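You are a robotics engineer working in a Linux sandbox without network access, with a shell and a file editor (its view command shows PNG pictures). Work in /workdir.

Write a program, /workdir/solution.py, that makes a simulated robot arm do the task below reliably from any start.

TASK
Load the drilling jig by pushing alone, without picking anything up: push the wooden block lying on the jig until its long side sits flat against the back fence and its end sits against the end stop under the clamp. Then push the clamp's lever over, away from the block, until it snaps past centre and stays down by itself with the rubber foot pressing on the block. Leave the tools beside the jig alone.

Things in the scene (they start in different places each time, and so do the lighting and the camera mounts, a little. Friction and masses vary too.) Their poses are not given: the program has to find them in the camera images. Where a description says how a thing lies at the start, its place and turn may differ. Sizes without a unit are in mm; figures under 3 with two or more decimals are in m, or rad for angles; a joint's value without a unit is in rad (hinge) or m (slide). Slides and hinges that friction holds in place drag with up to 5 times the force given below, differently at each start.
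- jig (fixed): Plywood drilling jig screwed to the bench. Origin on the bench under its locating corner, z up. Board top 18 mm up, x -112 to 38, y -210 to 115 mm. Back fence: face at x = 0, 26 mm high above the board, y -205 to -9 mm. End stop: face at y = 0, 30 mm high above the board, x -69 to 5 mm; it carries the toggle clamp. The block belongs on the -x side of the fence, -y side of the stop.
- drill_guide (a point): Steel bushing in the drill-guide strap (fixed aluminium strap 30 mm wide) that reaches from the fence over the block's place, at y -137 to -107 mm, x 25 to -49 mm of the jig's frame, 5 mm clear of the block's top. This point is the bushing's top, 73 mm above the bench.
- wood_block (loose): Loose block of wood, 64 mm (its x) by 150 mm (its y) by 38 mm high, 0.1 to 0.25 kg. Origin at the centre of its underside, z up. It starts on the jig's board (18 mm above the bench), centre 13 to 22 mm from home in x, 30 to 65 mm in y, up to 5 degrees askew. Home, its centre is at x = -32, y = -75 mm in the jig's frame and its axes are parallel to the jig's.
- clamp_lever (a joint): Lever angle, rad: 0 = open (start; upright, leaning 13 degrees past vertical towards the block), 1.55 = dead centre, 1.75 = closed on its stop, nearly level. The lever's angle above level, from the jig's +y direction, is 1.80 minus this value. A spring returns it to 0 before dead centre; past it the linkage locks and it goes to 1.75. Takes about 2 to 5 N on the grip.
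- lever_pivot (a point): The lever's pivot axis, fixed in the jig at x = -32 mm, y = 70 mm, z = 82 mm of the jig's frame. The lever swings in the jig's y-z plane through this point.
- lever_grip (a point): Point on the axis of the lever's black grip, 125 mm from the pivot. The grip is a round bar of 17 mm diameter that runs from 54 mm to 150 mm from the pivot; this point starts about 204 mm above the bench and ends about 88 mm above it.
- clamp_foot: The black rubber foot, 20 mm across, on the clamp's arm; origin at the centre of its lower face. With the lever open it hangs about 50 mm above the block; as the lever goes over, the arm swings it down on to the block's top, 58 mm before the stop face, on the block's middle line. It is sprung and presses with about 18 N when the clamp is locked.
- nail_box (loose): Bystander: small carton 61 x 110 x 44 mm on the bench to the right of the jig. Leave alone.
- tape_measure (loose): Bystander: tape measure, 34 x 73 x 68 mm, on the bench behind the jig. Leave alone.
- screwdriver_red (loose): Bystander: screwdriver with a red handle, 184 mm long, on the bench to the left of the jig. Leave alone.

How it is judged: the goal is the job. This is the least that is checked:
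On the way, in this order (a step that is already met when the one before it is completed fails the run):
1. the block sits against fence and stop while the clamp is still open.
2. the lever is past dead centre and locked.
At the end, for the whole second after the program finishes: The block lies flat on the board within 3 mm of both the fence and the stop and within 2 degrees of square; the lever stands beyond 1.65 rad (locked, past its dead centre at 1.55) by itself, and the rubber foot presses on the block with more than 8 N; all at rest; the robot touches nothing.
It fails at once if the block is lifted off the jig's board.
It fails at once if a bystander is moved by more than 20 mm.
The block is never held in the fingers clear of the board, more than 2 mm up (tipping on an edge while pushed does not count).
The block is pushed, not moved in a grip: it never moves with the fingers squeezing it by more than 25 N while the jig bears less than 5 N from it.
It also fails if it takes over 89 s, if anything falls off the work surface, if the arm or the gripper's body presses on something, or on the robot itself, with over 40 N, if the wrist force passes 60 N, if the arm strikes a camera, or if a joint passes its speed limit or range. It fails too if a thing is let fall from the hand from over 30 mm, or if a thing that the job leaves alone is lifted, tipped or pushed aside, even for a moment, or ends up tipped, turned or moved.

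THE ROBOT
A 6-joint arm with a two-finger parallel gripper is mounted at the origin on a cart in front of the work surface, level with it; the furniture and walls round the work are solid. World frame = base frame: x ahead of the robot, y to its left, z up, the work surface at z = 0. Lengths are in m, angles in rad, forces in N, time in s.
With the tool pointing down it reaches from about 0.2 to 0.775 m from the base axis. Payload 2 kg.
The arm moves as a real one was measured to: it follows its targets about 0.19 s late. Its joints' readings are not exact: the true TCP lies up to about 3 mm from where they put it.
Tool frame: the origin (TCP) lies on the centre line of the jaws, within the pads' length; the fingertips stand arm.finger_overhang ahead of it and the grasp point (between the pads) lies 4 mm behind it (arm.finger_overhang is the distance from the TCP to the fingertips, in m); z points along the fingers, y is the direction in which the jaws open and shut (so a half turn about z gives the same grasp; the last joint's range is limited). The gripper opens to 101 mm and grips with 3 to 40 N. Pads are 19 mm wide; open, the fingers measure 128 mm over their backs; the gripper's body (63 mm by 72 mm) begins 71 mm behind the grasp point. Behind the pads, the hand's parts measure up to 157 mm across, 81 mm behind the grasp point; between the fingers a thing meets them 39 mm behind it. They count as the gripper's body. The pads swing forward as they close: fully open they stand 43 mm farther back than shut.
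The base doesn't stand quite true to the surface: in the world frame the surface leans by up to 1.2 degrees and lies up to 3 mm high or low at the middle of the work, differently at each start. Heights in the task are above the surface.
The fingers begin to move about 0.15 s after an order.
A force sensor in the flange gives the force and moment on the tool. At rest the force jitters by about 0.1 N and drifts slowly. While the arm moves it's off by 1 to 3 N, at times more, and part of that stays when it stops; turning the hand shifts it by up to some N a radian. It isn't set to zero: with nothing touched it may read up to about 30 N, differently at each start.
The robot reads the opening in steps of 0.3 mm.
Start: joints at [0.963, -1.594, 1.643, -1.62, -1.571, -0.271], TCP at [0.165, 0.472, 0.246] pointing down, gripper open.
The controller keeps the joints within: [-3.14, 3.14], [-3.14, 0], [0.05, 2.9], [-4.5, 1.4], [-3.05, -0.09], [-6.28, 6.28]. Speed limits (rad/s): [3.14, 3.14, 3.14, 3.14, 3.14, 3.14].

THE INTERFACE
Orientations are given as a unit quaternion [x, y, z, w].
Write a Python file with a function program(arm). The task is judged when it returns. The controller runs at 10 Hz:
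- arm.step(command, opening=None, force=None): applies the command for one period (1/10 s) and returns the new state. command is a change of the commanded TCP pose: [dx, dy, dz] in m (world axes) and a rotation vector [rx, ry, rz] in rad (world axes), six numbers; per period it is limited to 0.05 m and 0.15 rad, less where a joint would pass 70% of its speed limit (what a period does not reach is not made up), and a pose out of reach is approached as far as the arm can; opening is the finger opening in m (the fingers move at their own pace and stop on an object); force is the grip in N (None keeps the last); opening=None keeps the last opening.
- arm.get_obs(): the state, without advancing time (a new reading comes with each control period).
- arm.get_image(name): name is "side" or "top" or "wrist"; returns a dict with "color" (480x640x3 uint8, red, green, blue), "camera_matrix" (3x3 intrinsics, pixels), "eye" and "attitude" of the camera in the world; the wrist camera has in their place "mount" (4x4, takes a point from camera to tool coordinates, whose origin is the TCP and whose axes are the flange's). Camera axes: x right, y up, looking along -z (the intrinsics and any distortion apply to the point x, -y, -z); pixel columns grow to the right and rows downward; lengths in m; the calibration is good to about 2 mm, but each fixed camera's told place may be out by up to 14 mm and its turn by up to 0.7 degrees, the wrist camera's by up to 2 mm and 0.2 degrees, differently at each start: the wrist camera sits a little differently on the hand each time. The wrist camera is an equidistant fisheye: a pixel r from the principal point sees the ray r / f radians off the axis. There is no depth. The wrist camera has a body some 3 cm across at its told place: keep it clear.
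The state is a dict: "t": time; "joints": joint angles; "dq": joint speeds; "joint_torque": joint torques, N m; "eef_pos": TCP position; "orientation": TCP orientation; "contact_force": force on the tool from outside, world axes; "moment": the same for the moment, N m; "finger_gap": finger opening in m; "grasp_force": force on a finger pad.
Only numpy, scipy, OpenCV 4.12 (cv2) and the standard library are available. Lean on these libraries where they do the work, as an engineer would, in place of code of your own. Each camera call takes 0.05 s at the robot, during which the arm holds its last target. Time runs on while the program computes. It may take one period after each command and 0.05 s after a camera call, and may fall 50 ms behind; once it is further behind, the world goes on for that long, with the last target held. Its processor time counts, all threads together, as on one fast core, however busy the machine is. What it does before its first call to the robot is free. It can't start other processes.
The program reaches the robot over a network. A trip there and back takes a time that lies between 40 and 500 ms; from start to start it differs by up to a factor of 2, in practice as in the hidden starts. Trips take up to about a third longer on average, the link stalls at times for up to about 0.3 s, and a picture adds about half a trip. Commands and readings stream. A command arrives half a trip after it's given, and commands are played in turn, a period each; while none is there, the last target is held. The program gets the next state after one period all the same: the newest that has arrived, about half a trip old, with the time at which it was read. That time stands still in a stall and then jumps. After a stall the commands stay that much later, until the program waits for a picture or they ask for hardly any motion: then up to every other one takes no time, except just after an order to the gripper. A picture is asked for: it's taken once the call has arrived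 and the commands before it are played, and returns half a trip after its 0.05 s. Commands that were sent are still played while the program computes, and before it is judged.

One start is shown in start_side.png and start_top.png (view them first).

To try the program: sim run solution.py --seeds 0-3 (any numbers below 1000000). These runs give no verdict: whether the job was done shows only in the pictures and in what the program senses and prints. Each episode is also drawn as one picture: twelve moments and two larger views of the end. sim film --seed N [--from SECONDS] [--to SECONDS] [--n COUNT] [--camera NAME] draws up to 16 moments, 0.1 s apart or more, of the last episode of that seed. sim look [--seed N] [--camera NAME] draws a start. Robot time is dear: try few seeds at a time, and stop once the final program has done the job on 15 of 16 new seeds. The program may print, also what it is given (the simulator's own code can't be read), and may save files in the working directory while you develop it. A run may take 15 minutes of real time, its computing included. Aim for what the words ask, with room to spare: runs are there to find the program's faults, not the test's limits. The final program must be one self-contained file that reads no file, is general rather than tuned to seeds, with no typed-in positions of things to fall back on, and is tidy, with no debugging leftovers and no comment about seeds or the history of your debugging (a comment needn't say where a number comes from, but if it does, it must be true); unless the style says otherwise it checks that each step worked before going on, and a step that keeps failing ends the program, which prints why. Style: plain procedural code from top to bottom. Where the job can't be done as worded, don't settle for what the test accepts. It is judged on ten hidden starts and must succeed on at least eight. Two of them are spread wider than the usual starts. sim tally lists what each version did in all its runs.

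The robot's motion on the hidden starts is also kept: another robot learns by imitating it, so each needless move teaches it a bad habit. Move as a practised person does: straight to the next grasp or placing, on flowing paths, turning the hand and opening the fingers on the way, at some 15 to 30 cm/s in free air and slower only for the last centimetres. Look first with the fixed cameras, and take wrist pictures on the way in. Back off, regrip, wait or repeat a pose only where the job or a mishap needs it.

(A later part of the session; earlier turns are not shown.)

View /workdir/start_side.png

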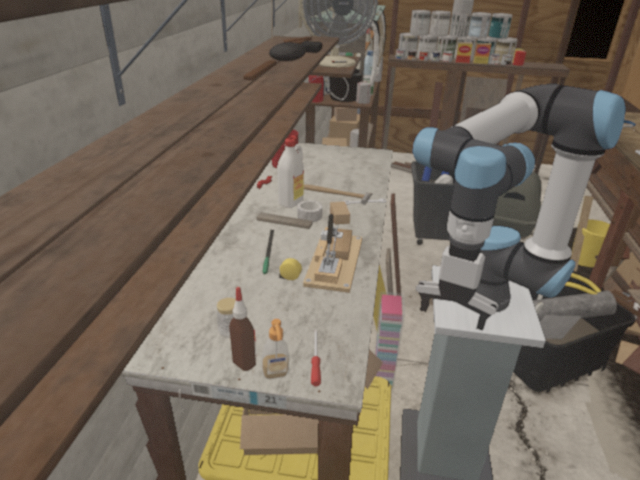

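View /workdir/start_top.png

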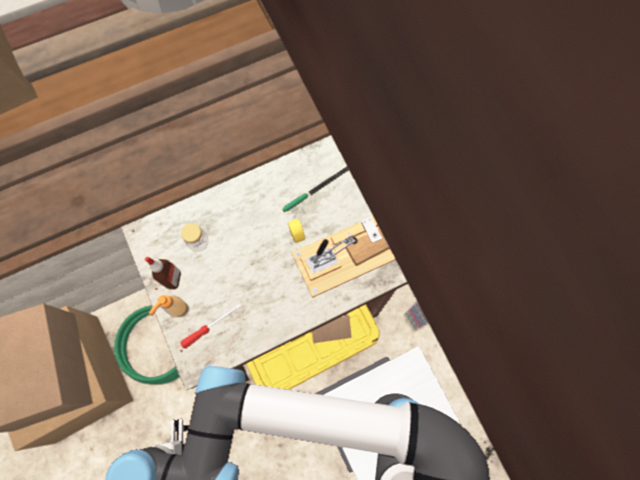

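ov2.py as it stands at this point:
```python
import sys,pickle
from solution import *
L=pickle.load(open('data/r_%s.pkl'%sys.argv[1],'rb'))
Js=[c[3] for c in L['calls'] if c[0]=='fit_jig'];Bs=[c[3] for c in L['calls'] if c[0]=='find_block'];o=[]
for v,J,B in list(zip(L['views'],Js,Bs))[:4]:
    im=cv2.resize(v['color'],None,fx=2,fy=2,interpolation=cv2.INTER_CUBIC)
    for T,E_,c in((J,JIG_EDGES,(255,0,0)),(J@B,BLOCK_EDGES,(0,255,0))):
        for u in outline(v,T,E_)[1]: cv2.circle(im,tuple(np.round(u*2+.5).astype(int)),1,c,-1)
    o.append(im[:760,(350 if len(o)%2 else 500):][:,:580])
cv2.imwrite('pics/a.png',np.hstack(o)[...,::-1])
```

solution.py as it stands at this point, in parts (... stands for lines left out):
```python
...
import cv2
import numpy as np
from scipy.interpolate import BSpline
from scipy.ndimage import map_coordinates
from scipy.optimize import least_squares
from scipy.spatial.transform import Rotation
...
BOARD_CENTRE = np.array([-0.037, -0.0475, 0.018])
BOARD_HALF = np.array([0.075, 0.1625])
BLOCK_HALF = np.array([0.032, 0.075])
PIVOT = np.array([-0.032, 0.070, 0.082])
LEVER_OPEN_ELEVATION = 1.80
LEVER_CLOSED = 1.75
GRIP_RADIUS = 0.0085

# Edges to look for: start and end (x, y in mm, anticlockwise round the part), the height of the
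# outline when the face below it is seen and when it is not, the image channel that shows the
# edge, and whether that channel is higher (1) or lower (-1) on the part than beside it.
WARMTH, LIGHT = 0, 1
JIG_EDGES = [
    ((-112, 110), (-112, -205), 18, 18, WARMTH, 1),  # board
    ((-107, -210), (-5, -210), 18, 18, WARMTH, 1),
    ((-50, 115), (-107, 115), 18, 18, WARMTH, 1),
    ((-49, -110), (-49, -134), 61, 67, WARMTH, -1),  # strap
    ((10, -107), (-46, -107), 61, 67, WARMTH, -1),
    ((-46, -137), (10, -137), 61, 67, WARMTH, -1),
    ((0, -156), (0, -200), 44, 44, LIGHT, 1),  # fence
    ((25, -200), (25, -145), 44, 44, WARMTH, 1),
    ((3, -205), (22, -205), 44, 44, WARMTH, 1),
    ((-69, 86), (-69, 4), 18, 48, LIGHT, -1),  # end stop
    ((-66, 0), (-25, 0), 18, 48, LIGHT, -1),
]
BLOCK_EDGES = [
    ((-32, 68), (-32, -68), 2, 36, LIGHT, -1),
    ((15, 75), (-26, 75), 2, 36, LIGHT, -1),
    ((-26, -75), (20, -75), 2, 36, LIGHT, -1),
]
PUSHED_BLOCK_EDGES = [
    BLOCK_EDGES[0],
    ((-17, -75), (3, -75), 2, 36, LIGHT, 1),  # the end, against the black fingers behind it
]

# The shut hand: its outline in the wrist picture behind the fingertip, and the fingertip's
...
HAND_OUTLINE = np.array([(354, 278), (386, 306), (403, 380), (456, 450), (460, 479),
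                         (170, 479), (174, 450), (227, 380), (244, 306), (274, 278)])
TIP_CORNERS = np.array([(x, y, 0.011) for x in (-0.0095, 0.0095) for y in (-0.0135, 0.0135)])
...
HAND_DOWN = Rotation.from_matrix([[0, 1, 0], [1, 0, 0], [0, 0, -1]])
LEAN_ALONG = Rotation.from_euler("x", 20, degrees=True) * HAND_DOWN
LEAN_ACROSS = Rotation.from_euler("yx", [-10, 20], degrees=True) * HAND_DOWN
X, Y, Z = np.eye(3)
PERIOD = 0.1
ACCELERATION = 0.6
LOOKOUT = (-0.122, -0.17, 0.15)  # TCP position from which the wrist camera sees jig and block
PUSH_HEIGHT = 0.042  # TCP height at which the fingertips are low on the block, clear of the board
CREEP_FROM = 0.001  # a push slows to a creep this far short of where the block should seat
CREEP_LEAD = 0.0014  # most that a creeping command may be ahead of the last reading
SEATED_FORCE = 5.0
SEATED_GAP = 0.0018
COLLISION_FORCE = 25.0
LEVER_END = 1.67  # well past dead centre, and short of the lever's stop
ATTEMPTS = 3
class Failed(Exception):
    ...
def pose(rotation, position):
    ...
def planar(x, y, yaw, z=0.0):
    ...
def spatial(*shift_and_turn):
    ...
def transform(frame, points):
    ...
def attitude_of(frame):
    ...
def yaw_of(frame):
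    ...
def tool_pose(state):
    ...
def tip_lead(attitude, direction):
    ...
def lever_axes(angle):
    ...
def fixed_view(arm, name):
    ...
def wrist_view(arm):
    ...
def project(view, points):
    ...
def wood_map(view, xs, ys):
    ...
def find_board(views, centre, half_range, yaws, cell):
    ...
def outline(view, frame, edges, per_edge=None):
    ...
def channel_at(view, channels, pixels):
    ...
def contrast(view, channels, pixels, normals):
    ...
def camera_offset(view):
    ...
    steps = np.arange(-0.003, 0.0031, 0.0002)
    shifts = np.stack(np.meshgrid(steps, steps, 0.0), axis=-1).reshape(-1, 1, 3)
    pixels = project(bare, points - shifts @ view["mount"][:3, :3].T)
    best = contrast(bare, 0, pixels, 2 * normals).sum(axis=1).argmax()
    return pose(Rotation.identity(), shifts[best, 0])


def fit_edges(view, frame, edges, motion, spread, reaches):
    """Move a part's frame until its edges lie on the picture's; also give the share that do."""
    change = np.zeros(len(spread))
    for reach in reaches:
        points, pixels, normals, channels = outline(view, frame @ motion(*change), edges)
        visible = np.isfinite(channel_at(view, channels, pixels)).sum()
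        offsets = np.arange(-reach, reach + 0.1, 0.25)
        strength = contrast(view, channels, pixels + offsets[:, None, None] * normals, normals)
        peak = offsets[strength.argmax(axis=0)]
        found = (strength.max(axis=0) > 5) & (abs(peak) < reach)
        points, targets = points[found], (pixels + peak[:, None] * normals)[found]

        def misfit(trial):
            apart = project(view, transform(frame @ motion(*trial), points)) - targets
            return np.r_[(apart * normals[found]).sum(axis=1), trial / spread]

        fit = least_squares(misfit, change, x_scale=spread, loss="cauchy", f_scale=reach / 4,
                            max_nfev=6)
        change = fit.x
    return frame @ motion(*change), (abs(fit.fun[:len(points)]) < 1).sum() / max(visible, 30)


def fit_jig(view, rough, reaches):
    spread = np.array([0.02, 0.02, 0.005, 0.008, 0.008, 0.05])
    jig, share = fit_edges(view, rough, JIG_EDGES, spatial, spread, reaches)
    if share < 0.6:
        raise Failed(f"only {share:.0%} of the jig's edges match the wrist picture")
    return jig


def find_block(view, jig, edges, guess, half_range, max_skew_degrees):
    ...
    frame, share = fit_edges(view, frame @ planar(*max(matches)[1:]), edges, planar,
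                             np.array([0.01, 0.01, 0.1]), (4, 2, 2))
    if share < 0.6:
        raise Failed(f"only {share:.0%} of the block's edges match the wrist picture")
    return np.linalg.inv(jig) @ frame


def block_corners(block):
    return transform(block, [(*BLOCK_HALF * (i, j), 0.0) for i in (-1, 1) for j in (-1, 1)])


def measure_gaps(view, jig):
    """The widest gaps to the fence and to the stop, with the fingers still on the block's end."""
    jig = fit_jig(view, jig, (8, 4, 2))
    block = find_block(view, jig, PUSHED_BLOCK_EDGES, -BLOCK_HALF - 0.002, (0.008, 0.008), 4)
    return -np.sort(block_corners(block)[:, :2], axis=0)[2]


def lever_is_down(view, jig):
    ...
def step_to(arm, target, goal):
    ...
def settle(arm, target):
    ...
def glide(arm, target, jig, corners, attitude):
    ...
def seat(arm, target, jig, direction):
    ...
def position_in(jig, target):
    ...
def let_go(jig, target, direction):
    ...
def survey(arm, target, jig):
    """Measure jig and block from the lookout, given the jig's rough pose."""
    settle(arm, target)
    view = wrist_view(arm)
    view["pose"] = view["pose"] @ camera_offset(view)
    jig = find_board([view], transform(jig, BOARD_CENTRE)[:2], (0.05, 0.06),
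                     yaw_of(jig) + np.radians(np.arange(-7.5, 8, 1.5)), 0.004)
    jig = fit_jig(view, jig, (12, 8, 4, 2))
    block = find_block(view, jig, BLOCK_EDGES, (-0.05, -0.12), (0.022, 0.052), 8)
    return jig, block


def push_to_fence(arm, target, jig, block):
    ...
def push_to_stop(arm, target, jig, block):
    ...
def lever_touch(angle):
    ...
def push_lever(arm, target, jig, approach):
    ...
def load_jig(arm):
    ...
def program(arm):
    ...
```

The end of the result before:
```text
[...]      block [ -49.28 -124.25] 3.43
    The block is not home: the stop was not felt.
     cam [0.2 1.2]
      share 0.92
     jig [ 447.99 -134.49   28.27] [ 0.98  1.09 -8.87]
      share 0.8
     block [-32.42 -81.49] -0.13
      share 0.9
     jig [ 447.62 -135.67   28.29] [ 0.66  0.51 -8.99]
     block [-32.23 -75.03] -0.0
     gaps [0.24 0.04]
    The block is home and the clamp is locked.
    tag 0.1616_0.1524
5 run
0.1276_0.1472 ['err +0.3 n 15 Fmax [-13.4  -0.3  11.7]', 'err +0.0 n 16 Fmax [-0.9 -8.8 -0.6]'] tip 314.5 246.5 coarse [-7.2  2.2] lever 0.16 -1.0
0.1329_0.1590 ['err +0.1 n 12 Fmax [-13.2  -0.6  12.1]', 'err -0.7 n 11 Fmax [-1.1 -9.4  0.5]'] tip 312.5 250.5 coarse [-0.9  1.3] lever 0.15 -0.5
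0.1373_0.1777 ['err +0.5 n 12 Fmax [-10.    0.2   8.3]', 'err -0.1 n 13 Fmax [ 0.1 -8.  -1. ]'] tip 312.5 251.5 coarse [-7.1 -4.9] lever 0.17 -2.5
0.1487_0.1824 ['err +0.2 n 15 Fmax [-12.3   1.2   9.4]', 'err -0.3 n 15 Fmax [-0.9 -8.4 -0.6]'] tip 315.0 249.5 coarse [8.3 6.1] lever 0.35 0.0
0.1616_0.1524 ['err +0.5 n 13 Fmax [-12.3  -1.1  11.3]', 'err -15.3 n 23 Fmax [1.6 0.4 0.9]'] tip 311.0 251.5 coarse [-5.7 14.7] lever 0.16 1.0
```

```bash
cd /workdir; python3 ov2.py 0.1616_0.1524; cat > c2.py <<'E'
import pickle,glob
from solution import *
np.set_printoptions(precision=1,suppress=True)
for f in sorted(glob.glob('data/r_*.pkl')+glob.glob('old/r_*')):
    L=pickle.load(open(f,'rb'));J=[c[3][0] for c in L['calls'] if c[0]=='survey'][-1]
    print(f,[(transform(np.linalg.inv(J)@c[3],BOARD_CENTRE)-BOARD_CENTRE)*1e3 for c in L['calls'] if c[0]=='find_board'][:2])
E
python3 c2.py
```

View /workdir/pics/a.png

```text
data/r_0.1276_0.1472.pkl [array([-6.9,  2.3,  1.8]), array([-2.6, -1.2,  2. ])]
data/r_0.1329_0.1590.pkl [array([-1.3,  2.1, -1.7]), array([-0.9, -1.8, -1.6])]
data/r_0.1373_0.1777.pkl [array([-7. , -5.1, -0.2]), array([ 1.4, -2.1, -0.1])]
data/r_0.1487_0.1824.pkl [array([ 8.5,  5.8, -0.7]), array([-0.4, -1.1, -0.8])]
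data/r_0.1616_0.1524.pkl [array([-7.2,  3.9,  0. ]), array([ -0.7, -11.2,   0.4])]
old/r_0.1262_0.1565.pkl [array([-1.3, -5.3,  4.1]), array([-1.2, -1.3,  4.1])]
old/r_0.1276_0.1472.pkl [array([-9.1,  0.8,  2.9]), array([-0.8, -2.4,  3. ])]
old/r_0.1358_0.1444.pkl [array([6.8, 4.1, 1.5]), array([-0.3, -1.3,  1.7])]
old/r_0.1524_0.1513.pkl [array([-1.6, 19.6, -3.3]), array([-0.3, -4.3, -3. ])]
old/r_0.1680_0.1793.pkl [array([-10.8,   7. ,  -0.4]), array([-0.7, -3.4, -0.2])]
old/r_0.1715_0.1778.pkl [array([-5.9, 17.1,  0.4]), array([-1.2, -0.2,  0.6])]
```

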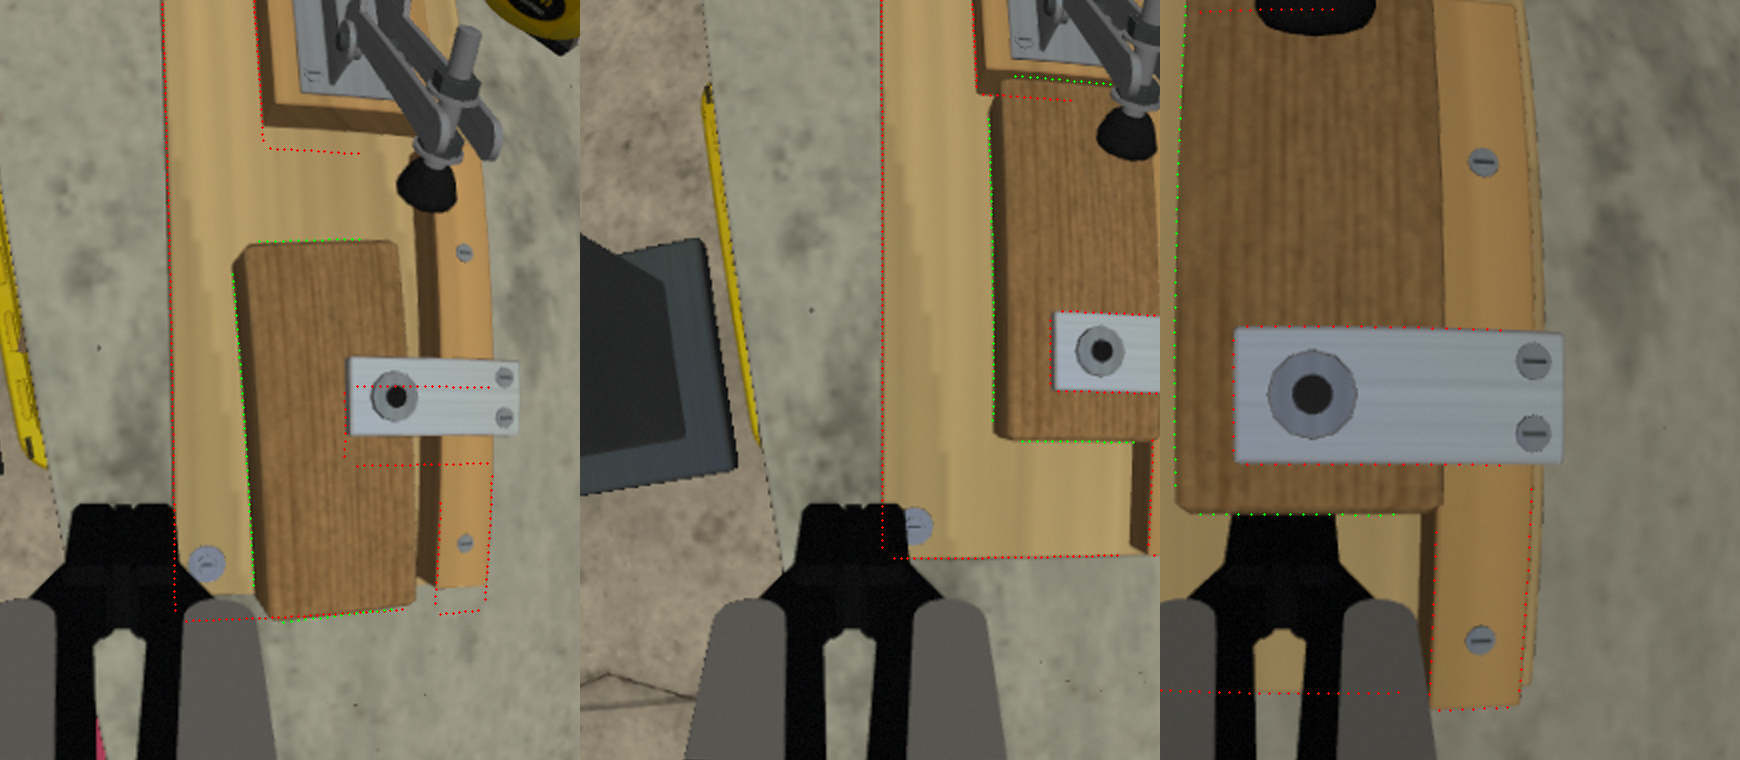

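```bash
cd /workdir; cat > ed4.py <<'E'
s=open('solution.py').read()
def rep(a,b):
    global s
    assert s.count(a)==1,a
    s=s.replace(a,b)
def between(a,b,new):
    global s
    i=s.index(a); j=s.index(b,i) if b else len(s)
    s=s[:i]+new+s[j:]
rep("def fit_edges(",'''def search_edges(view, frame, edges, half_range, yaw_degrees):
    """The shift and turn of a part's frame, out of a grid, that shows its edges best."""
    points, _, normals, channels = outline(view, frame, edges, per_edge=8)
    steps = [np.arange(-h, h + 0.001, 0.002) for h in half_range]
    shifts = np.stack(np.meshgrid(*steps, 0.0), axis=-1).reshape(-1, 1, 3)
    matches = []
    for yaw in np.radians(yaw_degrees):
        pixels = project(view, transform(frame, transform(planar(0, 0, yaw), points) + shifts))
        scores = np.clip(contrast(view, channels, pixels, 2 * normals), 0, 25).sum(axis=1)
        matches.append((scores.max(), *shifts[scores.argmax(), 0, :2], yaw))
    return frame @ planar(*max(matches)[1:])


def fit_edges(''')
between("def fit_jig(","def block_corners",'''def find_jig(view, rough, half_range):
    """Exact pose of the jig, searched for round a rough one."""
    jig = search_edges(view, rough, JIG_EDGES, half_range, (-1, 0, 1))
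    spread = np.array([0.02, 0.02, 0.005, 0.008, 0.008, 0.05])
    jig, share = fit_edges(view, jig, JIG_EDGES, spatial, spread, (8, 5, 3, 2))
    if share < 0.65:
        raise Failed(f"only {share:.0%} of the jig's edges match the wrist picture")
    return jig


def find_block(view, jig, edges, guess, half_range):
    """Pose of the block in the jig's frame, searched for round a guess."""
    block = jig @ planar(*guess, 0.0, BOARD_CENTRE[2])
    block = search_edges(view, block, edges, half_range, range(-8, 9, 2))
    block, share = fit_edges(view, block, edges, planar, np.array([0.01, 0.01, 0.1]), (4, 2, 2))
    if share < 0.6:
        raise Failed(f"only {share:.0%} of the block's edges match the wrist picture")
    return np.linalg.inv(jig) @ block


''')
rep("fit_jig(view, jig, (8, 4, 2))","find_jig(view, jig, (0.004, 0.004))")
rep("fit_jig(view, jig, (12, 8, 4, 2))","find_jig(view, jig, (0.008, 0.03))")
rep("(0.008, 0.008), 4)","(0.008, 0.008))")
rep("(0.022, 0.052), 8)","(0.022, 0.052))")
open('solution.py','w').write(s)
E
python3 ed4.py; sed -i 's/fit_jig/find_jig/' mk.py ov2.py; cat > stress.py <<'E'
import pickle,glob,time
import solution as S
from solution import *
np.set_printoptions(precision=1,suppress=True,linewidth=200)
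rng=np.random.default_rng(0)
def alter(c):
    g=rng.uniform(.65,1.3)*rng.uniform(.92,1.08,3);veil=rng.uniform(0,25)
    return np.clip(c*g+veil+rng.normal(0,2,c.shape),0,255).astype(np.uint8)
class A:
    def __init__(s,v,dz): s.v=v;s.dz=dz
    def get_image(s,n): return {**{k:s.v[k] for k in('camera_matrix','mount')},'color':alter(s.v['color'])}
    def get_obs(s):
        T=s.dz@s.v['pose']@np.linalg.inv(s.v['mount']);return dict(eef_pos=T[:3,3],orientation=attitude_of(T).as_quat())
S.settle=lambda a,t:None
sh=[];fe=S.fit_edges
def f2(*a):
    r=fe(*a);sh.append(r[1]);return r
S.fit_edges=f2
for f in sorted(glob.glob('data/r_*.pkl')+glob.glob('old/r_*')):
    L=pickle.load(open(f,'rb'));J=[c[3][0] for c in L['calls'] if c[0]=='survey'][-1]
    close=[v for v in L['views'] if transform(np.linalg.inv(J),v['pose'][:3,3])[2]<.25][0]
    R=[];sh.clear();C=[]
    for k in range(10):
        D=J@spatial(0,0,rng.uniform(-.005,.005),*rng.uniform(-.008,.008,2),0)@np.linalg.inv(J)
        rough=planar(*J[:2,3]+rng.uniform(-1,1,2)*[.025,.045],yaw_of(J)+rng.uniform(-.08,.08))
        try:
            J0=find_board([{**L[n],'color':alter(L[n]['color'])} for n in('top','side')],(0.5,0.0),(0.22,0.38),np.radians(np.arange(-45,46,2.5)),0.006)
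            C.append(abs(J0-J)[:2,3]*1e3)
            t=time.process_time();J1,B=S.survey(A(L['views'][0],D),None,rough);t=time.process_time()-t
            g=S.measure_gaps(S.wrist_view(A(close,D)),J1)
            R.append(np.r_[(transform(np.linalg.inv(D@J)@J1,[-.05,-.15,.03])-[-.05,-.15,.03])*1e3,B[:2,3]*1e3,g*1e3])
        except Failed as e: print('  FAIL',e)
    R=np.array(R);print(f,'min',R.min(0),'ptp',np.ptp(R,axis=0),'share',round(min(sh),2),'coarse',np.max(C,0),round(t,2))
E
OMP_NUM_THREADS=1 python3 stress.py
```

```text
data/r_0.1276_0.1472.pkl min [  -2.2   -1.6   -0.1  -53.5 -126.8    0.3   -0.1] ptp [0.8 0.2 2.  0.5 0.4 0.1 0.1] share 0.82 coarse [6.9 2.9] 0.15
data/r_0.1329_0.1590.pkl min [  -1.     0.6   -0.3  -51.5 -109.7    0.3    0. ] ptp [0.5 0.4 0.4 0.2 0.  0.1 0. ] share 0.81 coarse [5.3 1.5] 0.18
data/r_0.1373_0.1777.pkl min [  -0.9    0.8   -0.6  -46.1 -126.6    0.5    0.1] ptp [0.4 0.2 0.9 0.2 0.1 0.1 0.1] share 0.89 coarse [ 6.5 11.7] 0.16
data/r_0.1487_0.1824.pkl min [  -2.    -0.    -0.3  -47.7 -108.3    0.5   -0.2] ptp [0.3 0.3 0.5 0.2 0.1 0.1 0.1] share 0.86 coarse [7.5 7.1] 0.17
data/r_0.1616_0.1524.pkl min [  -0.1    0.4    0.5  -49.4 -135.5    0.2    0. ] ptp [0.2 0.1 0.6 0.2 0.1 0.1 0.1] share 0.88 coarse [7.2 3.8] 0.17
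old/r_0.1262_0.1565.pkl min [  -1.1    0.5   -0.2  -53.7 -125.1    0.5    0. ] ptp [0.1 0.1 0.5 0.1 0.  0.1 0.1] share 0.91 coarse [1.9 5.4] 0.15
old/r_0.1276_0.1472.pkl min [  -2.1   -1.7    1.1  -53.5 -126.7    0.4   -0.2] ptp [0.1 0.2 0.5 0.1 0.1 4.  0.1] share 0.81 coarse [9.5 1.6] 0.16
old/r_0.1358_0.1444.pkl min [  -1.7    1.5   -0.4  -48.9 -114.9    0.3   -0.3] ptp [0.1 0.  0.4 0.1 0.1 0.3 0.1] share 0.89 coarse [7.  8.7] 0.17
old/r_0.1524_0.1513.pkl min [  -1.9    1.    -0.3  -45.3 -118.1    0.3   -0. ] ptp [0.3 0.  0.5 0.2 0.1 0.2 0.2] share 0.81 coarse [ 6.8 20. ] 0.17
old/r_0.1680_0.1793.pkl min [  -1.3   -0.6   -0.4  -48.5 -127.1    0.4    0.1] ptp [0.2 0.2 0.4 0.1 0.1 0.1 0.2] share 0.81 coarse [7.6 7.3] 0.16
old/r_0.1715_0.1778.pkl min [   0.1    1.5   -0.4  -51.3 -125.3    0.3   -0.2] ptp [0.2 0.1 0.3 0.1 0.1 0.1 0.1] share 0.88 coarse [15.9 22.1] 0.16
```

```bash
cd /workdir; sed '/^for f in sorted/,$d' stress.py > s2.py; cat >> s2.py <<'E'
L=pickle.load(open('old/r_0.1276_0.1472.pkl','rb'));J=[c[3][0] for c in L['calls'] if c[0]=='survey'][-1]
n=0
for k in range(150):
    v=S.wrist_view(A(L['views'][1],np.eye(4)));sh.clear()
    J2=S.find_jig(v,J@planar(*rng.uniform(-.002,.002,2),0),(.004,.004))
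    B0=np.linalg.inv(J2)@S.search_edges(v,J2@planar(-.034,-.077,0,.018),PUSHED_BLOCK_EDGES,(.008,.008),range(-8,9,2))
    B=S.find_block(v,J2,PUSHED_BLOCK_EDGES,-BLOCK_HALF-.002,(.008,.008))
    if abs(B[0,3]+.0324)>.0007 or abs(yaw_of(B))>.005: print(B0[:2,3]*1e3,np.degrees(yaw_of(B0)),B[:2,3]*1e3,np.degrees(yaw_of(B)),sh)
p,uv,nn,ch=outline(v,J2@planar(-.0324,-.075,0,.018),PUSHED_BLOCK_EDGES,8)
print(contrast(v,ch,uv,2*nn),uv)
E
OMP_NUM_THREADS=1 python3 s2.py
```

```text
[ 0.  20.7 30.7 24.7 24.5 34.6 35.4 29.2  8.7 65.5 62.2 66.7 65.  66.8 67.4 70. ] [[263.5 -19.2]
 [261.7  10.3]
 [260.1  42.8]
 [258.7  78. ]
 [257.6 115.7]
 [257.  155.2]
 [256.9 195.8]
 [257.2 236.6]
 [288.5 251.3]
 [294.4 251.4]
 [300.4 251.4]
 [306.4 251.4]
 [312.5 251.4]
 [318.5 251.5]
 [324.5 251.5]
 [330.6 251.5]]
```

```bash
cd /workdir; sed '/^for f in sorted/,$d' stress.py > s2.py; cat >> s2.py <<'E'
for f in ('old/r_0.1276_0.1472.pkl','data/r_0.1276_0.1472.pkl','old/r_0.1524_0.1513.pkl'):
  L=pickle.load(open(f,'rb'));J=[c[3][0] for c in L['calls'] if c[0]=='survey'][-1]
  for k in range(250):
    v=S.wrist_view(A(L['views'][1],np.eye(4)));sh.clear()
    J2=S.find_jig(v,J@spatial(*rng.uniform(-.003,.003,3),*rng.uniform(-.01,.01,3)),(.004,.004))
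    B0=np.linalg.inv(J2)@S.search_edges(v,J2@planar(-.034,-.077,0,.018),PUSHED_BLOCK_EDGES,(.008,.008),range(-8,9,2))
    B=S.find_block(v,J2,PUSHED_BLOCK_EDGES,-BLOCK_HALF-.002,(.008,.008))
    if abs(B[0,3]+.0324)>.0007 or abs(yaw_of(B))>.005: print(f,(J2-J)[:3,3]*1e3,B0[:2,3]*1e3,np.degrees(yaw_of(B0)),B[:2,3]*1e3,np.degrees(yaw_of(B)),sh,v['color'].mean((0,1)))
E
OMP_NUM_THREADS=1 python3 s2.py
```

```text
old/r_0.1276_0.1472.pkl [ 1.1 -0.2 -1.8] [-36. -75.] 2.531746190753996e-16 [-36.7 -74.5] -0.05203593604225411 [np.float64(0.7875), np.float64(1.0)] [104.4  92.2  96.5]
old/r_0.1276_0.1472.pkl [ 1.1 -0.2 -1.9] [-36. -75.] -4.159140893809155e-17 [-36.8 -74.5] -0.07484822064820153 [np.float64(0.8198757763975155), np.float64(1.0)] [143.  139.8 137.4]
old/r_0.1276_0.1472.pkl [3.1 1.1 4.2] [-36. -75.] 4.8359577468338526e-17 [-36.1 -74.9] 0.21523816677824303 [np.float64(0.80625), np.float64(1.0)] [88.9 85.4 85.5]
data/r_0.1276_0.1472.pkl [ 3.6  1.2 -2. ] [-36. -75.] -1.3237958129766438e-16 [-36.3 -74.5] -0.039961697452355394 [np.float64(0.8220858895705522), np.float64(1.0)] [116.6 123.7 116.9]
data/r_0.1276_0.1472.pkl [ 3.7  1.3 -1.7] [-36. -75.] -3.861430046718908e-16 [-36.4 -74.5] -0.038316757652402555 [np.float64(0.8209876543209876), np.float64(1.0)] [134.9 136.2 131.9]
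data/r_0.1276_0.1472.pkl [ 3.7  1.2 -1.7] [-36. -75.] -9.382998526091737e-16 [-36.4 -74.5] -0.019496937739929818 [np.float64(0.8220858895705522), np.float64(1.0)] [111.8 107.6  94.8]
data/r_0.1276_0.1472.pkl [ 3.6  1.2 -1.9] [-36. -75.] -3.035215761229543e-16 [-36.4 -74.5] -0.0354438053265077 [np.float64(0.8220858895705522), np.float64(1.0)] [111.9 113.8 110.5]
data/r_0.1276_0.1472.pkl [ 3.6  1.2 -1.9] [-36. -75.] 9.688266523521448e-16 [-36.4 -74.5] -0.03849224980087385 [np.float64(0.7790697674418605), np.float64(1.0)] [95.4 98.1 94. ]
data/r_0.1276_0.1472.pkl [ 3.5  1.1 -2.2] [-36. -75.] -4.0006041869529665e-16 [-36.4 -74.5] -0.060246060516890354 [np.float64(0.8170731707317073), np.float64(1.0)] [82.8 86.4 71.7]
data/r_0.1276_0.1472.pkl [ 3.4  0.9 -2.5] [-36. -75.] -8.583788325983162e-17 [-36.2 -74.5] -0.058419802060687344 [np.float64(0.7191011235955056), np.float64(1.0)] [116.  125.4 119.8]
data/r_0.1276_0.1472.pkl [ 3.6  1.2 -1.8] [-36. -75.] -8.624536750921885e-16 [-36.4 -74.5] -0.04896905438193109 [np.float64(0.8220858895705522), np.float64(1.0)] [105.1 112.6  96.4]
data/r_0.1276_0.1472.pkl [3.6 1.8 0.2] [-34. -75.] 5.992825512764298e-16 [-33.7 -75. ] 0.12166406475526215 [np.float64(0.775), np.float64(1.0)] [90.3 83.3 82.9]
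data/r_0.1276_0.1472.pkl [ 3.7  1.3 -1.4] [-36. -75.] 6.006578671631756e-16 [-36.2 -74.6] -0.06375085495741399 [np.float64(0.8220858895705522), np.float64(1.0)] [125.8 114.9 106.2]
data/r_0.1276_0.1472.pkl [ 3.7  1.3 -1.6] [-36. -75.] -2.599961675965042e-16 [-36.4 -74.5] -0.03129813236270898 [np.float64(0.8072289156626506), np.float64(1.0)] [118.9 121.4 113.8]
data/r_0.1276_0.1472.pkl [ 3.7  1.2 -1.8] [-36. -75.] 1.876410405085251e-16 [-36.4 -74.5] -0.021837010675272123 [np.float64(0.8072289156626506), np.float64(1.0)] [90.1 90.5 83.5]
data/r_0.1276_0.1472.pkl [ 3.7  1.3 -1.7] [-36. -75.] 2.8251005356321265e-16 [-36.4 -74.6] -0.02591548736824818 [np.float64(0.8220858895705522), np.float64(1.0)] [144.  147.5 152. ]
data/r_0.1276_0.1472.pkl [ 3.8  1.2 -1.8] [-36. -75.] 8.442362916743878e-17 [-36.5 -74.5] 0.00020964855863773654 [np.float64(0.8220858895705522), np.float64(1.0)] [110.9 107.2  94.4]
data/r_0.1276_0.1472.pkl [ 3.7  1.2 -1.7] [-36. -75.] -4.2953160832119336e-17 [-36.4 -74.5] -0.01724921042684642 [np.float64(0.8220858895705522), np.float64(1.0)] [124.9 119.3 108. ]
data/r_0.1276_0.1472.pkl [ 3.9  1.4 -1.1] [-36. -75.] 5.471343826968626e-16 [-36.3 -74.6] 0.006187725211772106 [np.float64(0.8209876543209876), np.float64(1.0)] [113.7 111.2 103.7]
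data/r_0.1276_0.1472.pkl [ 3.7  1.2 -1.7] [-36. -75.] -2.445484259850248e-16 [-36.3 -74.5] -0.05686575417435357 [np.float64(0.8072289156626506), np.float64(1.0)] [133.7 121.4 124.7]
data/r_0.1276_0.1472.pkl [ 3.7  1.2 -1.8] [-36. -75.] -1.6626993689871853e-16 [-36.5 -74.5] -0.003183732117681034 [np.float64(0.8220858895705522), np.float64(1.0)] [108.8 114.9 101.1]
data/r_0.1276_0.1472.pkl [ 3.7  1.2 -1.8] [-36. -75.] -5.762187266172973e-16 [-36.4 -74.5] -0.046769785370839034 [np.float64(0.8220858895705522), np.float64(1.0)] [124.5 136.4 115.8]
data/r_0.1276_0.1472.pkl [ 3.7  1.2 -1.8] [-36. -75.] 2.0909524646801688e-16 [-36.4 -74.5] -0.018567630328417843 [np.float64(0.8170731707317073), np.float64(1.0)] [89.5 85.7 80.8]
data/r_0.1276_0.1472.pkl [ 3.5  1.1 -2.2] [-36. -75.] 9.319008031869614e-16 [-36.4 -74.5] -0.047084955548213736 [np.float64(0.7570621468926554), np.float64(1.0)] [83.9 93.  85. ]
data/r_0.1276_0.1472.pkl [ 3.7  1.2 -1.8] [-36. -75.] -1.3901291042718614e-15 [-36.4 -74.5] -0.05185071950239875 [np.float64(0.8159509202453987), np.float64(1.0)] [98.9 94.7 93.3]
old/r_0.1524_0.1513.pkl [3.  1.2 3.4] [-36. -75.] -1.383187985765564e-16 [-35.8 -75.2] 0.19403125333254534 [np.float64(0.8113207547169812), np.float64(1.0)] [81.2 83.  74.1]
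old/r_0.1524_0.1513.pkl [3.1 1.3 3.5] [-36. -75.] 3.165412437581405e-16 [-36.  -74.9] 0.19667998544476015 [np.float64(0.8176100628930818), np.float64(1.0)] [79.7 81.6 70.1]
old/r_0.1524_0.1513.pkl [3.1 1.3 3.6] [-36. -75.] 1.0717878189645677e-17 [-35.8 -75.2] 0.21024022485242566 [np.float64(0.8050314465408805), np.float64(1.0)] [129.  112.6 107.6]
old/r_0.1524_0.1513.pkl [3.1 1.2 3.5] [-36. -75.] 1.1427621736040545e-15 [-35.8 -74.9] 0.22665385222030723 [np.float64(0.8113207547169812), np.float64(1.0)] [113.2 105.2  97.1]
old/r_0.1524_0.1513.pkl [3.1 1.2 3.4] [-36. -75.] 3.809755503266087e-16 [-35.9 -75.2] 0.20359506397150212 [np.float64(0.8238993710691824), np.float64(1.0)] [84.2 85.9 74.7]
```

```bash
cd /workdir; cat > ed5.py <<'E'
s=open('solution.py').read()
def rep(a,b):
    global s
    assert s.count(a)==1,a
    s=s.replace(a,b)
def between(a,b,new):
    global s
    i=s.index(a); j=s.index(b,i) if b else len(s)
    s=s[:i]+new+s[j:]
rep("    ((25, -200), (25, -145), 44, 44, WARMTH, 1),\n","")
between("def find_jig(","def find_block",'''def find_jig(view, rough, half_range, motion, spread):
    """Exact pose of the jig, searched for round a rough one."""
    jig = search_edges(view, rough, JIG_EDGES, half_range, (-1, 0, 1))
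    jig, share = fit_edges(view, jig, JIG_EDGES, motion, spread, (8, 5, 3, 2))
    if share < 0.6:
        raise Failed(f"only {share:.0%} of the jig's edges match the wrist picture")
    return jig


''')
rep("find_jig(view, jig, (0.004, 0.004))","find_jig(view, jig, (0.004, 0.004), planar, (0.01, 0.01, 0.02))")
rep("find_jig(view, jig, (0.008, 0.03))","find_jig(view, jig, (0.008, 0.03), spatial, (0.02, 0.02, 0.005, 0.008, 0.008, 0.05))")
rep("np.array([0.01, 0.01, 0.1]), (4","(0.01, 0.01, 0.1), (4")
rep('''    """Move a part's frame until its edges lie on the picture's; also give the share that do."""''','''    """Move a part's frame until its edges lie on the picture's; also give the share that do.

    `motion` turns parameters into a move of the frame, `spread` is their expected size, and
    `reaches` says how many pixels away an edge is looked for in each round.
    """''')
open('solution.py','w').write(s)
E
python3 ed5.py; sed -i 's/range(10)/range(30)/' stress.py; OMP_NUM_THREADS=1 python3 stress.py
```

```text
data/r_0.1276_0.1472.pkl min [  -2.3   -1.6   -0.7  -53.4 -126.9    2.    -0.2] ptp [0.8 0.3 1.2 0.5 0.1 0.9 0.2] share 0.73 coarse [ 6.9 20.9] 0.16
data/r_0.1329_0.1590.pkl min [  -1.1    0.6   -0.6  -51.5 -109.7    1.3    0.1] ptp [0.5 0.5 0.4 0.3 0.1 0.5 0.1] share 0.79 coarse [5.3 1.5] 0.16
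data/r_0.1373_0.1777.pkl min [  -0.9    0.8   -1.   -46.  -126.7    1.9    0.1] ptp [0.5 0.3 0.9 0.2 0.1 0.4 0.2] share 0.75 coarse [ 6.5 11.7] 0.15
data/r_0.1487_0.1824.pkl min [  -2.1   -0.1   -0.5  -47.6 -108.3    1.    -0.1] ptp [0.3 0.2 0.4 0.1 0.1 0.4 0.1] share 0.81 coarse [9.7 7.1] 0.17
data/r_0.1616_0.1524.pkl min [  -0.1    0.4   -0.1  -49.4 -135.6    1.3    0.1] ptp [0.4 0.2 0.6 0.2 0.1 0.5 0.1] share 0.79 coarse [11.4 41.7] 0.15
old/r_0.1262_0.1565.pkl min [  -1.1    0.4   -0.4  -53.6 -125.1    0.8    0.1] ptp [0.1 0.2 0.3 0.1 0.1 0.3 0.1] share 0.83 coarse [7.9 6.6] 0.15
old/r_0.1276_0.1472.pkl min [  -2.3   -1.6    0.3  -53.4 -126.8    1.7   -0.1] ptp [0.3 0.2 0.7 0.2 0.1 1.2 0.1] share 0.75 coarse [ 9.5 19.6] 0.15
old/r_0.1358_0.1444.pkl min [  -1.9    1.5   -0.8  -48.8 -114.9    0.8   -0.3] ptp [0.2 0.1 0.4 0.1 0.1 0.4 0.1] share 0.82 coarse [206.8  95.4] 0.15
old/r_0.1524_0.1513.pkl min [  -1.9    0.9   -0.5  -45.3 -118.1    1.1    0.1] ptp [0.3 0.1 0.3 0.2 0.1 0.4 0.4] share 0.82 coarse [ 6.8 20. ] 0.17
old/r_0.1680_0.1793.pkl min [  -1.3   -0.6   -0.8  -48.4 -127.1    1.6   -0.1] ptp [0.2 0.2 0.7 0.2 0.1 0.6 0.3] share 0.74 coarse [9.3 7.3] 0.17
old/r_0.1715_0.1778.pkl min [   0.1    1.5   -0.7  -51.3 -125.3    1.1   -0.2] ptp [0.4 0.1 0.5 0.2 0.1 0.7 0.2] share 0.77 coarse [15.9 22.1] 0.16
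```

```bash
cd /workdir; sed '/^for f in sorted/,$d' stress.py > s2.py; cat >> s2.py <<'E'
alter=lambda c:c
def resid(v,T,E_):
    r=[]
    for e in E_:
        p,uv,n,ch=outline(v,T,[e]);off=np.arange(-8,8.1,.25);g=contrast(v,ch,uv+off[:,None,None]*n,n);ok=g.max(0)>5
        if ok.sum()<3: r.append(np.nan);continue
        d=np.array([e[1][1]-e[0][1],e[0][0]-e[1][0],0.]);d/=np.linalg.norm(d)
        sc=((project(v,transform(T,p+d*1e-3))-uv)*n).sum(1)
        r.append(np.median((off[g.argmax(0)]/sc)[ok]))
    return np.array(r)
for f in sorted(glob.glob('data/r_*.pkl')+glob.glob('old/r_*')):
    L=pickle.load(open(f,'rb'));J=[c[3][0] for c in L['calls'] if c[0]=='survey'][-1]
    close=[v for v in L['views'] if transform(np.linalg.inv(J),v['pose'][:3,3])[2]<.25][0]
    v0=S.wrist_view(A(L['views'][0],np.eye(4)));c=S.camera_offset(v0)
    J1,B=S.survey(A(L['views'][0],np.eye(4)),None,J);v0['pose']=v0['pose']@c
    v=S.wrist_view(A(close,np.eye(4)));v['pose']=v['pose']@c
    if f.startswith('data'): J1=J1@planar(0,0,0); v['pose']=v['pose']@c
    print(f[:12],resid(v0,J1,JIG_EDGES),'|',resid(v,J1,JIG_EDGES),resid(v,J1@planar(-.032,-.075,0,.018),PUSHED_BLOCK_EDGES))
im=cv2.resize(v['color'],None,fx=4,fy=4,interpolation=cv2.INTER_CUBIC)
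for T,E_,c in((J1,JIG_EDGES,(255,0,0)),(J1@planar(-.032,-.075,0,.018),PUSHED_BLOCK_EDGES,(0,255,0))):
    for u in outline(v,T,E_)[1]: cv2.circle(im,tuple(np.round(u*4+1.5).astype(int)),2,c,-1)
cv2.imwrite('pics/a.png',im[:1500,650:1950,::-1])
E
OMP_NUM_THREADS=1 python3 s2.py
```

View /workdir/pics/a.png

```text
data/r_0.127 [ 0.   0.8  nan  0.   0.  -0.2  0.   0.  -0.2  0.1] | [-1.3 -1.2  nan  0.9  0.8 -0.7  0.1 -0.3  nan  5.7] [ 0.6 -0.8]
data/r_0.132 [ 0.   0.   nan -0.2  0.   0.   0.2  0.2  0.   0. ] | [-0.5 -0.8  nan  0.9  0.8 -0.7  0.3 -0.5  nan  nan] [ 0.8 -0.6]
data/r_0.137 [ 0.  -0.2  nan  0.  -0.4 -0.2 -0.2  0.  -0.2  0. ] | [-1.3 -1.5  nan  0.9  0.6 -1.1  0.3 -0.8  nan  nan] [ 0.9 -0.7]
data/r_0.148 [ 0.  0. nan  0.  0.  0.  0.  0.  0.  0.] | [-0.5 -0.7  nan  0.7  0.2 -0.3  0.2 -0.2  nan  5.5] [ 0.7 -0.5]
data/r_0.161 [ 0.   7.7  nan  0.  -0.2 -0.2  0.   0.   0.   0. ] | [-1.1 -0.8  nan  0.4  0.4 -0.3 -0.1 -0.6  nan  nan] [ 0.4 -0.4]
old/r_0.1262 [ 0.  -0.2  nan  0.   0.   0.2  0.   0.   0.1 -0.1] | [-0.2 -0.7  nan  0.7  0.7 -0.4  0.3 -0.5  nan  5.9] [ 0.7 -0.5]
old/r_0.1276 [ 0.   0.9  nan  0.   0.  -0.2  0.   0.  -0.2  0.1] | [-1.1 -1.   nan  1.   0.8 -0.6  0.2 -0.2  nan  6.1] [ 0.7 -0.7]
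old/r_0.1358 [ 0.  0. nan  0.  0.  0.  0.  0.  0.  0.] | [-0.2 -0.7  nan  0.7  0.7 -0.6  0.4 -0.5  nan  nan] [ 0.8 -0.8]
old/r_0.1524 [ 0.  0. nan  0.  0.  0.  0.  0.  0.  0.] | [-0.6 -0.7  nan  0.7  0.8 -0.7  0.  -0.5  nan  6.1] [ 0.6 -0.7]
old/r_0.1680 [ 0.   1.1  nan  0.   0.   0.   0.  -0.2 -0.2  0. ] | [-1.3 -1.3  nan  0.3  0.4 -0.2 -0.1 -0.6  nan  nan] [ 0.4 -0.4]
old/r_0.1715 [ 0.   0.5  nan  0.  -0.2 -0.2  0.2 -0.2  0.  -0.1] | [-1.  -1.2  nan  0.3  0.6 -0.4  0.  -0.9  nan  nan] [ 0.2 -0.8]
```

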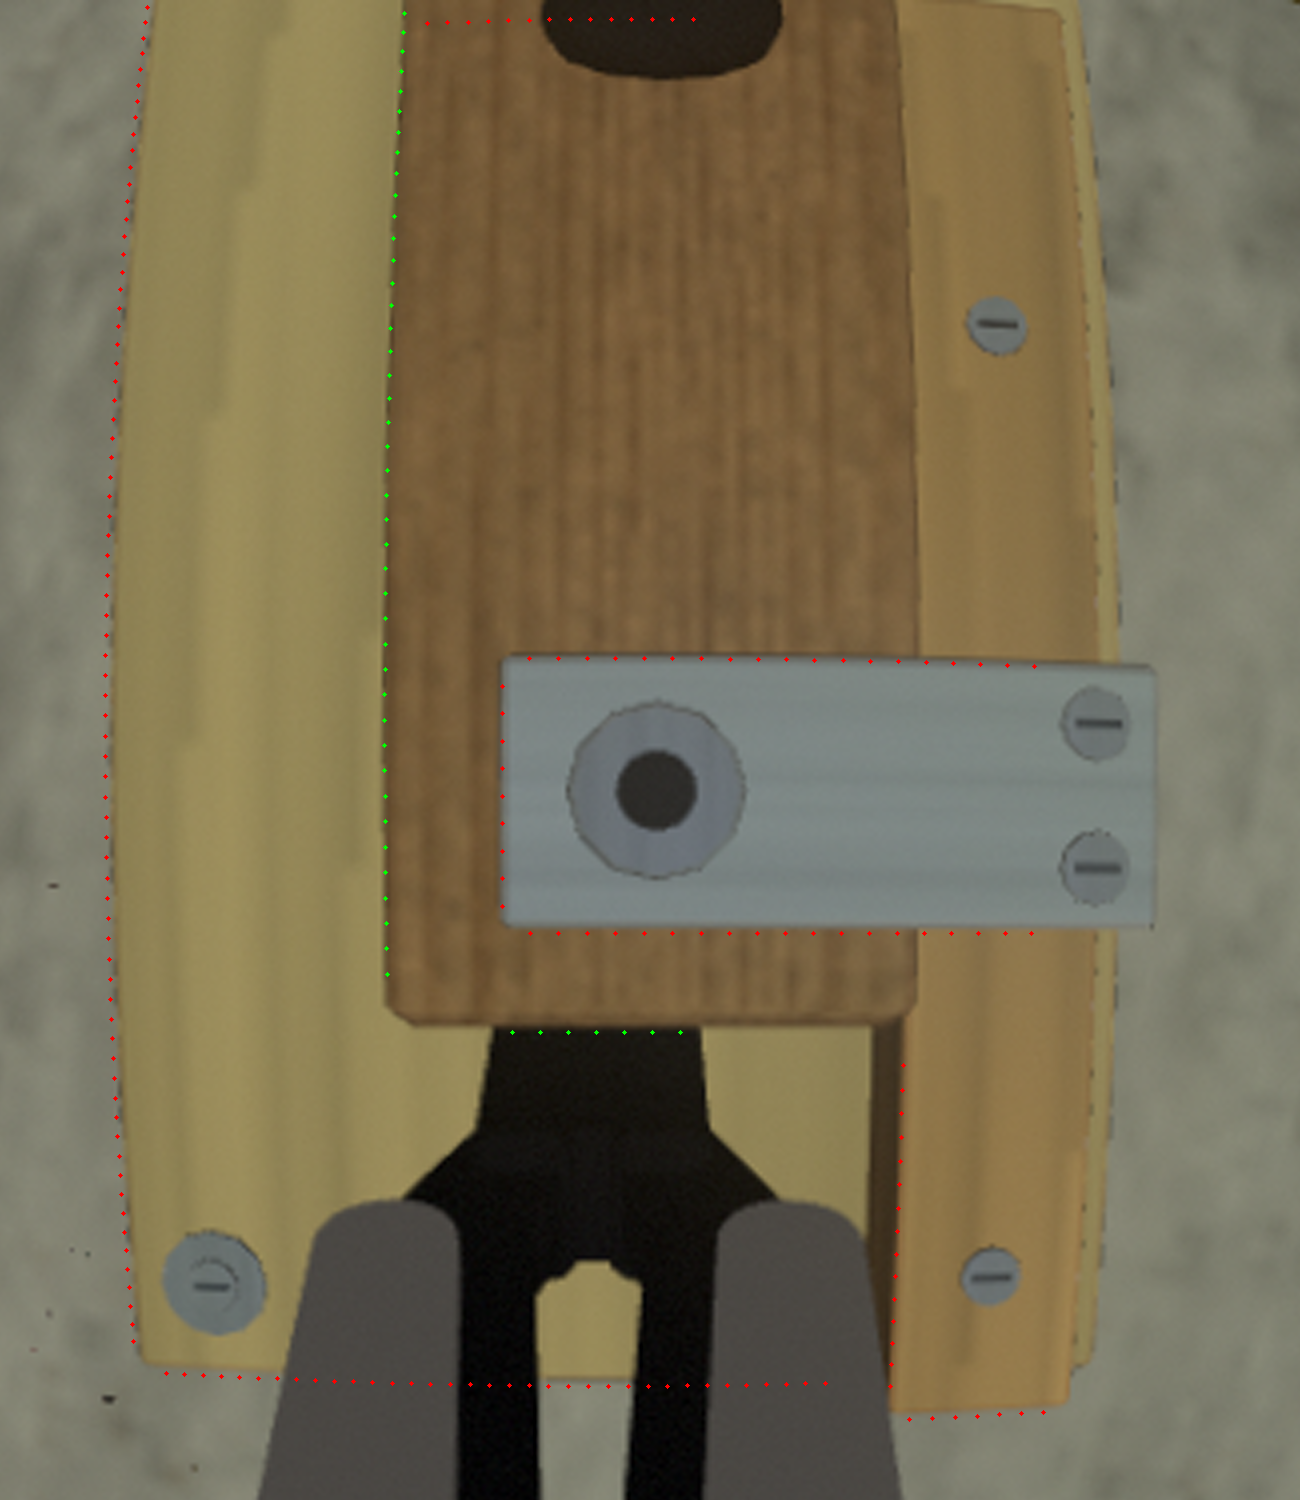

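```bash
cd /workdir; cat > ed6.py <<'E'
s=open('solution.py').read()
def rep(a,b):
    global s
    assert s.count(a)==1,a
    s=s.replace(a,b)
def between(a,b,new):
    global s
    i=s.index(a); j=s.index(b,i) if b else len(s)
    s=s[:i]+new+s[j:]
between("JIG_EDGES = [","BLOCK_EDGES = [",'''STRAP_AND_FENCE_EDGES = [
    ((-49, -110), (-49, -134), 61, 67, WARMTH, -1),
    ((10, -107), (-46, -107), 61, 67, WARMTH, -1),
    ((-46, -137), (10, -137), 61, 67, WARMTH, -1),
    ((0, -156), (0, -200), 44, 44, LIGHT, 1),
    ((3, -205), (22, -205), 44, 44, WARMTH, 1),
]
JIG_EDGES = STRAP_AND_FENCE_EDGES + [
    ((-112, 110), (-112, -205), 18, 18, WARMTH, 1),  # board
    ((-107, -210), (-5, -210), 18, 18, WARMTH, 1),
    ((-50, 115), (-107, 115), 18, 18, WARMTH, 1),
    ((-69, 86), (-69, 4), 18, 48, LIGHT, -1),  # end stop
    ((-66, 0), (-25, 0), 18, 48, LIGHT, -1),
]
''')
between("def find_jig(","def find_block",'''def find_jig(view, rough, edges, half_range, motion, spread):
    """Exact pose of the jig, searched for round a rough one."""
    jig = search_edges(view, rough, edges, half_range, (-1, 0, 1))
    jig, share = fit_edges(view, jig, edges, motion, spread, (8, 5, 3, 2))
    if share < 0.6:
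        raise Failed(f"only {share:.0%} of the jig's edges match the wrist picture")
    return jig


''')
rep("find_jig(view, jig, (0.004, 0.004), planar, (0.01, 0.01, 0.02))","find_jig(view, jig, STRAP_AND_FENCE_EDGES, (0.004, 0.004), planar, (0.01, 0.01, 0.01))")
rep("find_jig(view, jig, (0.008, 0.03), spatial, (0.02,","find_jig(view, jig, JIG_EDGES, (0.008, 0.03),\n                   spatial, (0.02,")
open('solution.py','w').write(s)
E
python3 ed6.py; OMP_NUM_THREADS=1 python3 stress.py
sed '/^for f in sorted/,$d' stress.py > s2.py; cat >> s2.py <<'E'
for f in sorted(glob.glob('data/r_*.pkl')+glob.glob('old/r_*')):
    L=pickle.load(open(f,'rb'));J=[c[3][0] for c in L['calls'] if c[0]=='survey'][-1];r=[]
    px=project(L['top'],transform(J,[-.095,-.02,.018])).astype(int)
    for g in (.5,.7,1,1.15,1.3,1.5):
        try: J0=find_board([{**L[n],'color':np.clip(L[n]['color']*float(g),0,255).astype('u1')} for n in('top','side')],(0.5,0.0),(0.22,0.38),np.radians(np.arange(-45,46,2.5)),0.006);r.append(round(abs(J0-J)[:2,3].max()*1e3))
        except Failed: r.append('F')
    for n in('top','side'):
        try: J0=find_board([L[n]],(0.5,0.0),(0.22,0.38),np.radians(np.arange(-45,46,2.5)),0.006);r.append(round(abs(J0-J)[:2,3].max()*1e3))
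        except Failed: r.append('F')
    print(f,L['top']['color'][px[1],px[0]],r)
E
python3 s2.py
```

```text
data/r_0.1276_0.1472.pkl min [  -2.3   -1.6   -0.7  -53.4 -126.9   -0.3   -0.2] ptp [0.8 0.3 1.2 0.5 0.1 0.5 0.2] share 0.82 coarse [ 6.9 20.9] 0.17
data/r_0.1329_0.1590.pkl min [  -1.1    0.6   -0.6  -51.5 -109.7   -0.     0. ] ptp [0.5 0.5 0.4 0.3 0.1 0.2 0.1] share 0.88 coarse [5.3 1.5] 0.15
data/r_0.1373_0.1777.pkl min [  -0.9    0.8   -1.   -46.  -126.7    0.2   -1.9] ptp [0.5 0.3 0.9 0.2 0.1 0.2 2.2] share 0.82 coarse [ 6.5 11.7] 0.16
data/r_0.1487_0.1824.pkl min [  -2.1   -0.1   -0.5  -47.6 -108.3    0.4   -0.1] ptp [0.3 0.2 0.4 0.1 0.1 0.1 0.1] share 0.96 coarse [9.7 7.1] 0.16
data/r_0.1616_0.1524.pkl min [  -0.1    0.4   -0.1  -49.4 -135.6    0.1    0.1] ptp [0.4 0.2 0.6 0.2 0.1 0.2 0.1] share 0.86 coarse [11.4 41.7] 0.17
old/r_0.1262_0.1565.pkl min [  -1.1    0.4   -0.4  -53.6 -125.1    0.5    0.2] ptp [0.1 0.2 0.3 0.1 0.1 0.1 0.1] share 0.9 coarse [7.9 6.6] 0.15
old/r_0.1276_0.1472.pkl min [  -2.3   -1.6    0.3  -53.4 -126.8   -0.2   -0.1] ptp [0.3 0.2 0.7 0.2 0.1 0.4 0.2] share 0.83 coarse [ 9.5 19.6] 0.15
old/r_0.1358_0.1444.pkl min [  -1.9    1.5   -0.8  -48.8 -114.9    0.3   -0.2] ptp [0.2 0.1 0.4 0.1 0.1 0.3 0.2] share 0.96 coarse [206.8  95.4] 0.15
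old/r_0.1524_0.1513.pkl min [  -1.9    0.9   -0.5  -45.3 -118.1    0.1    0.1] ptp [0.3 0.1 0.3 0.2 0.1 0.3 0.4] share 0.88 coarse [ 6.8 20. ] 0.17
old/r_0.1680_0.1793.pkl min [  -1.3   -0.6   -0.8  -48.4 -127.1    0.1    0. ] ptp [0.2 0.2 0.7 0.2 0.1 0.2 0.2] share 0.9 coarse [9.3 7.3] 0.17
old/r_0.1715_0.1778.pkl min [   0.1    1.5   -0.7  -51.3 -125.3   -0.    -0.3] ptp [0.4 0.1 0.5 0.2 0.1 0.2 0.2] share 0.96 coarse [15.9 22.1] 0.16
data/r_0.1276_0.1472.pkl [247 226 183] [7, 7, 7, 7, 21, 21, 7, 27]
data/r_0.1329_0.1590.pkl [215 173 134] [1, 1, 1, 1, 1, 1, 5, 25]
data/r_0.1373_0.1777.pkl [198 173 138] [6, 6, 6, 6, 6, 6, 12, 12]
data/r_0.1487_0.1824.pkl [250 236 191] [7, 7, 7, 7, 7, 173, 10, 55]
data/r_0.1616_0.1524.pkl [252 236 188] [5, 5, 5, 7, 7, 11, 5, 42]
old/r_0.1262_0.1565.pkl [251 230 179] [5, 5, 5, 5, 2, 7, 11, 7]
old/r_0.1276_0.1472.pkl [246 224 180] [9, 9, 9, 9, 20, 20, 9, 26]
old/r_0.1358_0.1444.pkl [250 234 186] [7, 7, 7, 7, 9, 207, 7, 45]
old/r_0.1524_0.1513.pkl [239 213 170] [20, 20, 20, 20, 20, 20, 2, 20]
old/r_0.1680_0.1793.pkl [226 199 150] [8, 8, 8, 8, 8, 8, 15, 27]
old/r_0.1715_0.1778.pkl [241 226 164] [16, 16, 16, 22, 22, 16, 21, 16]
```

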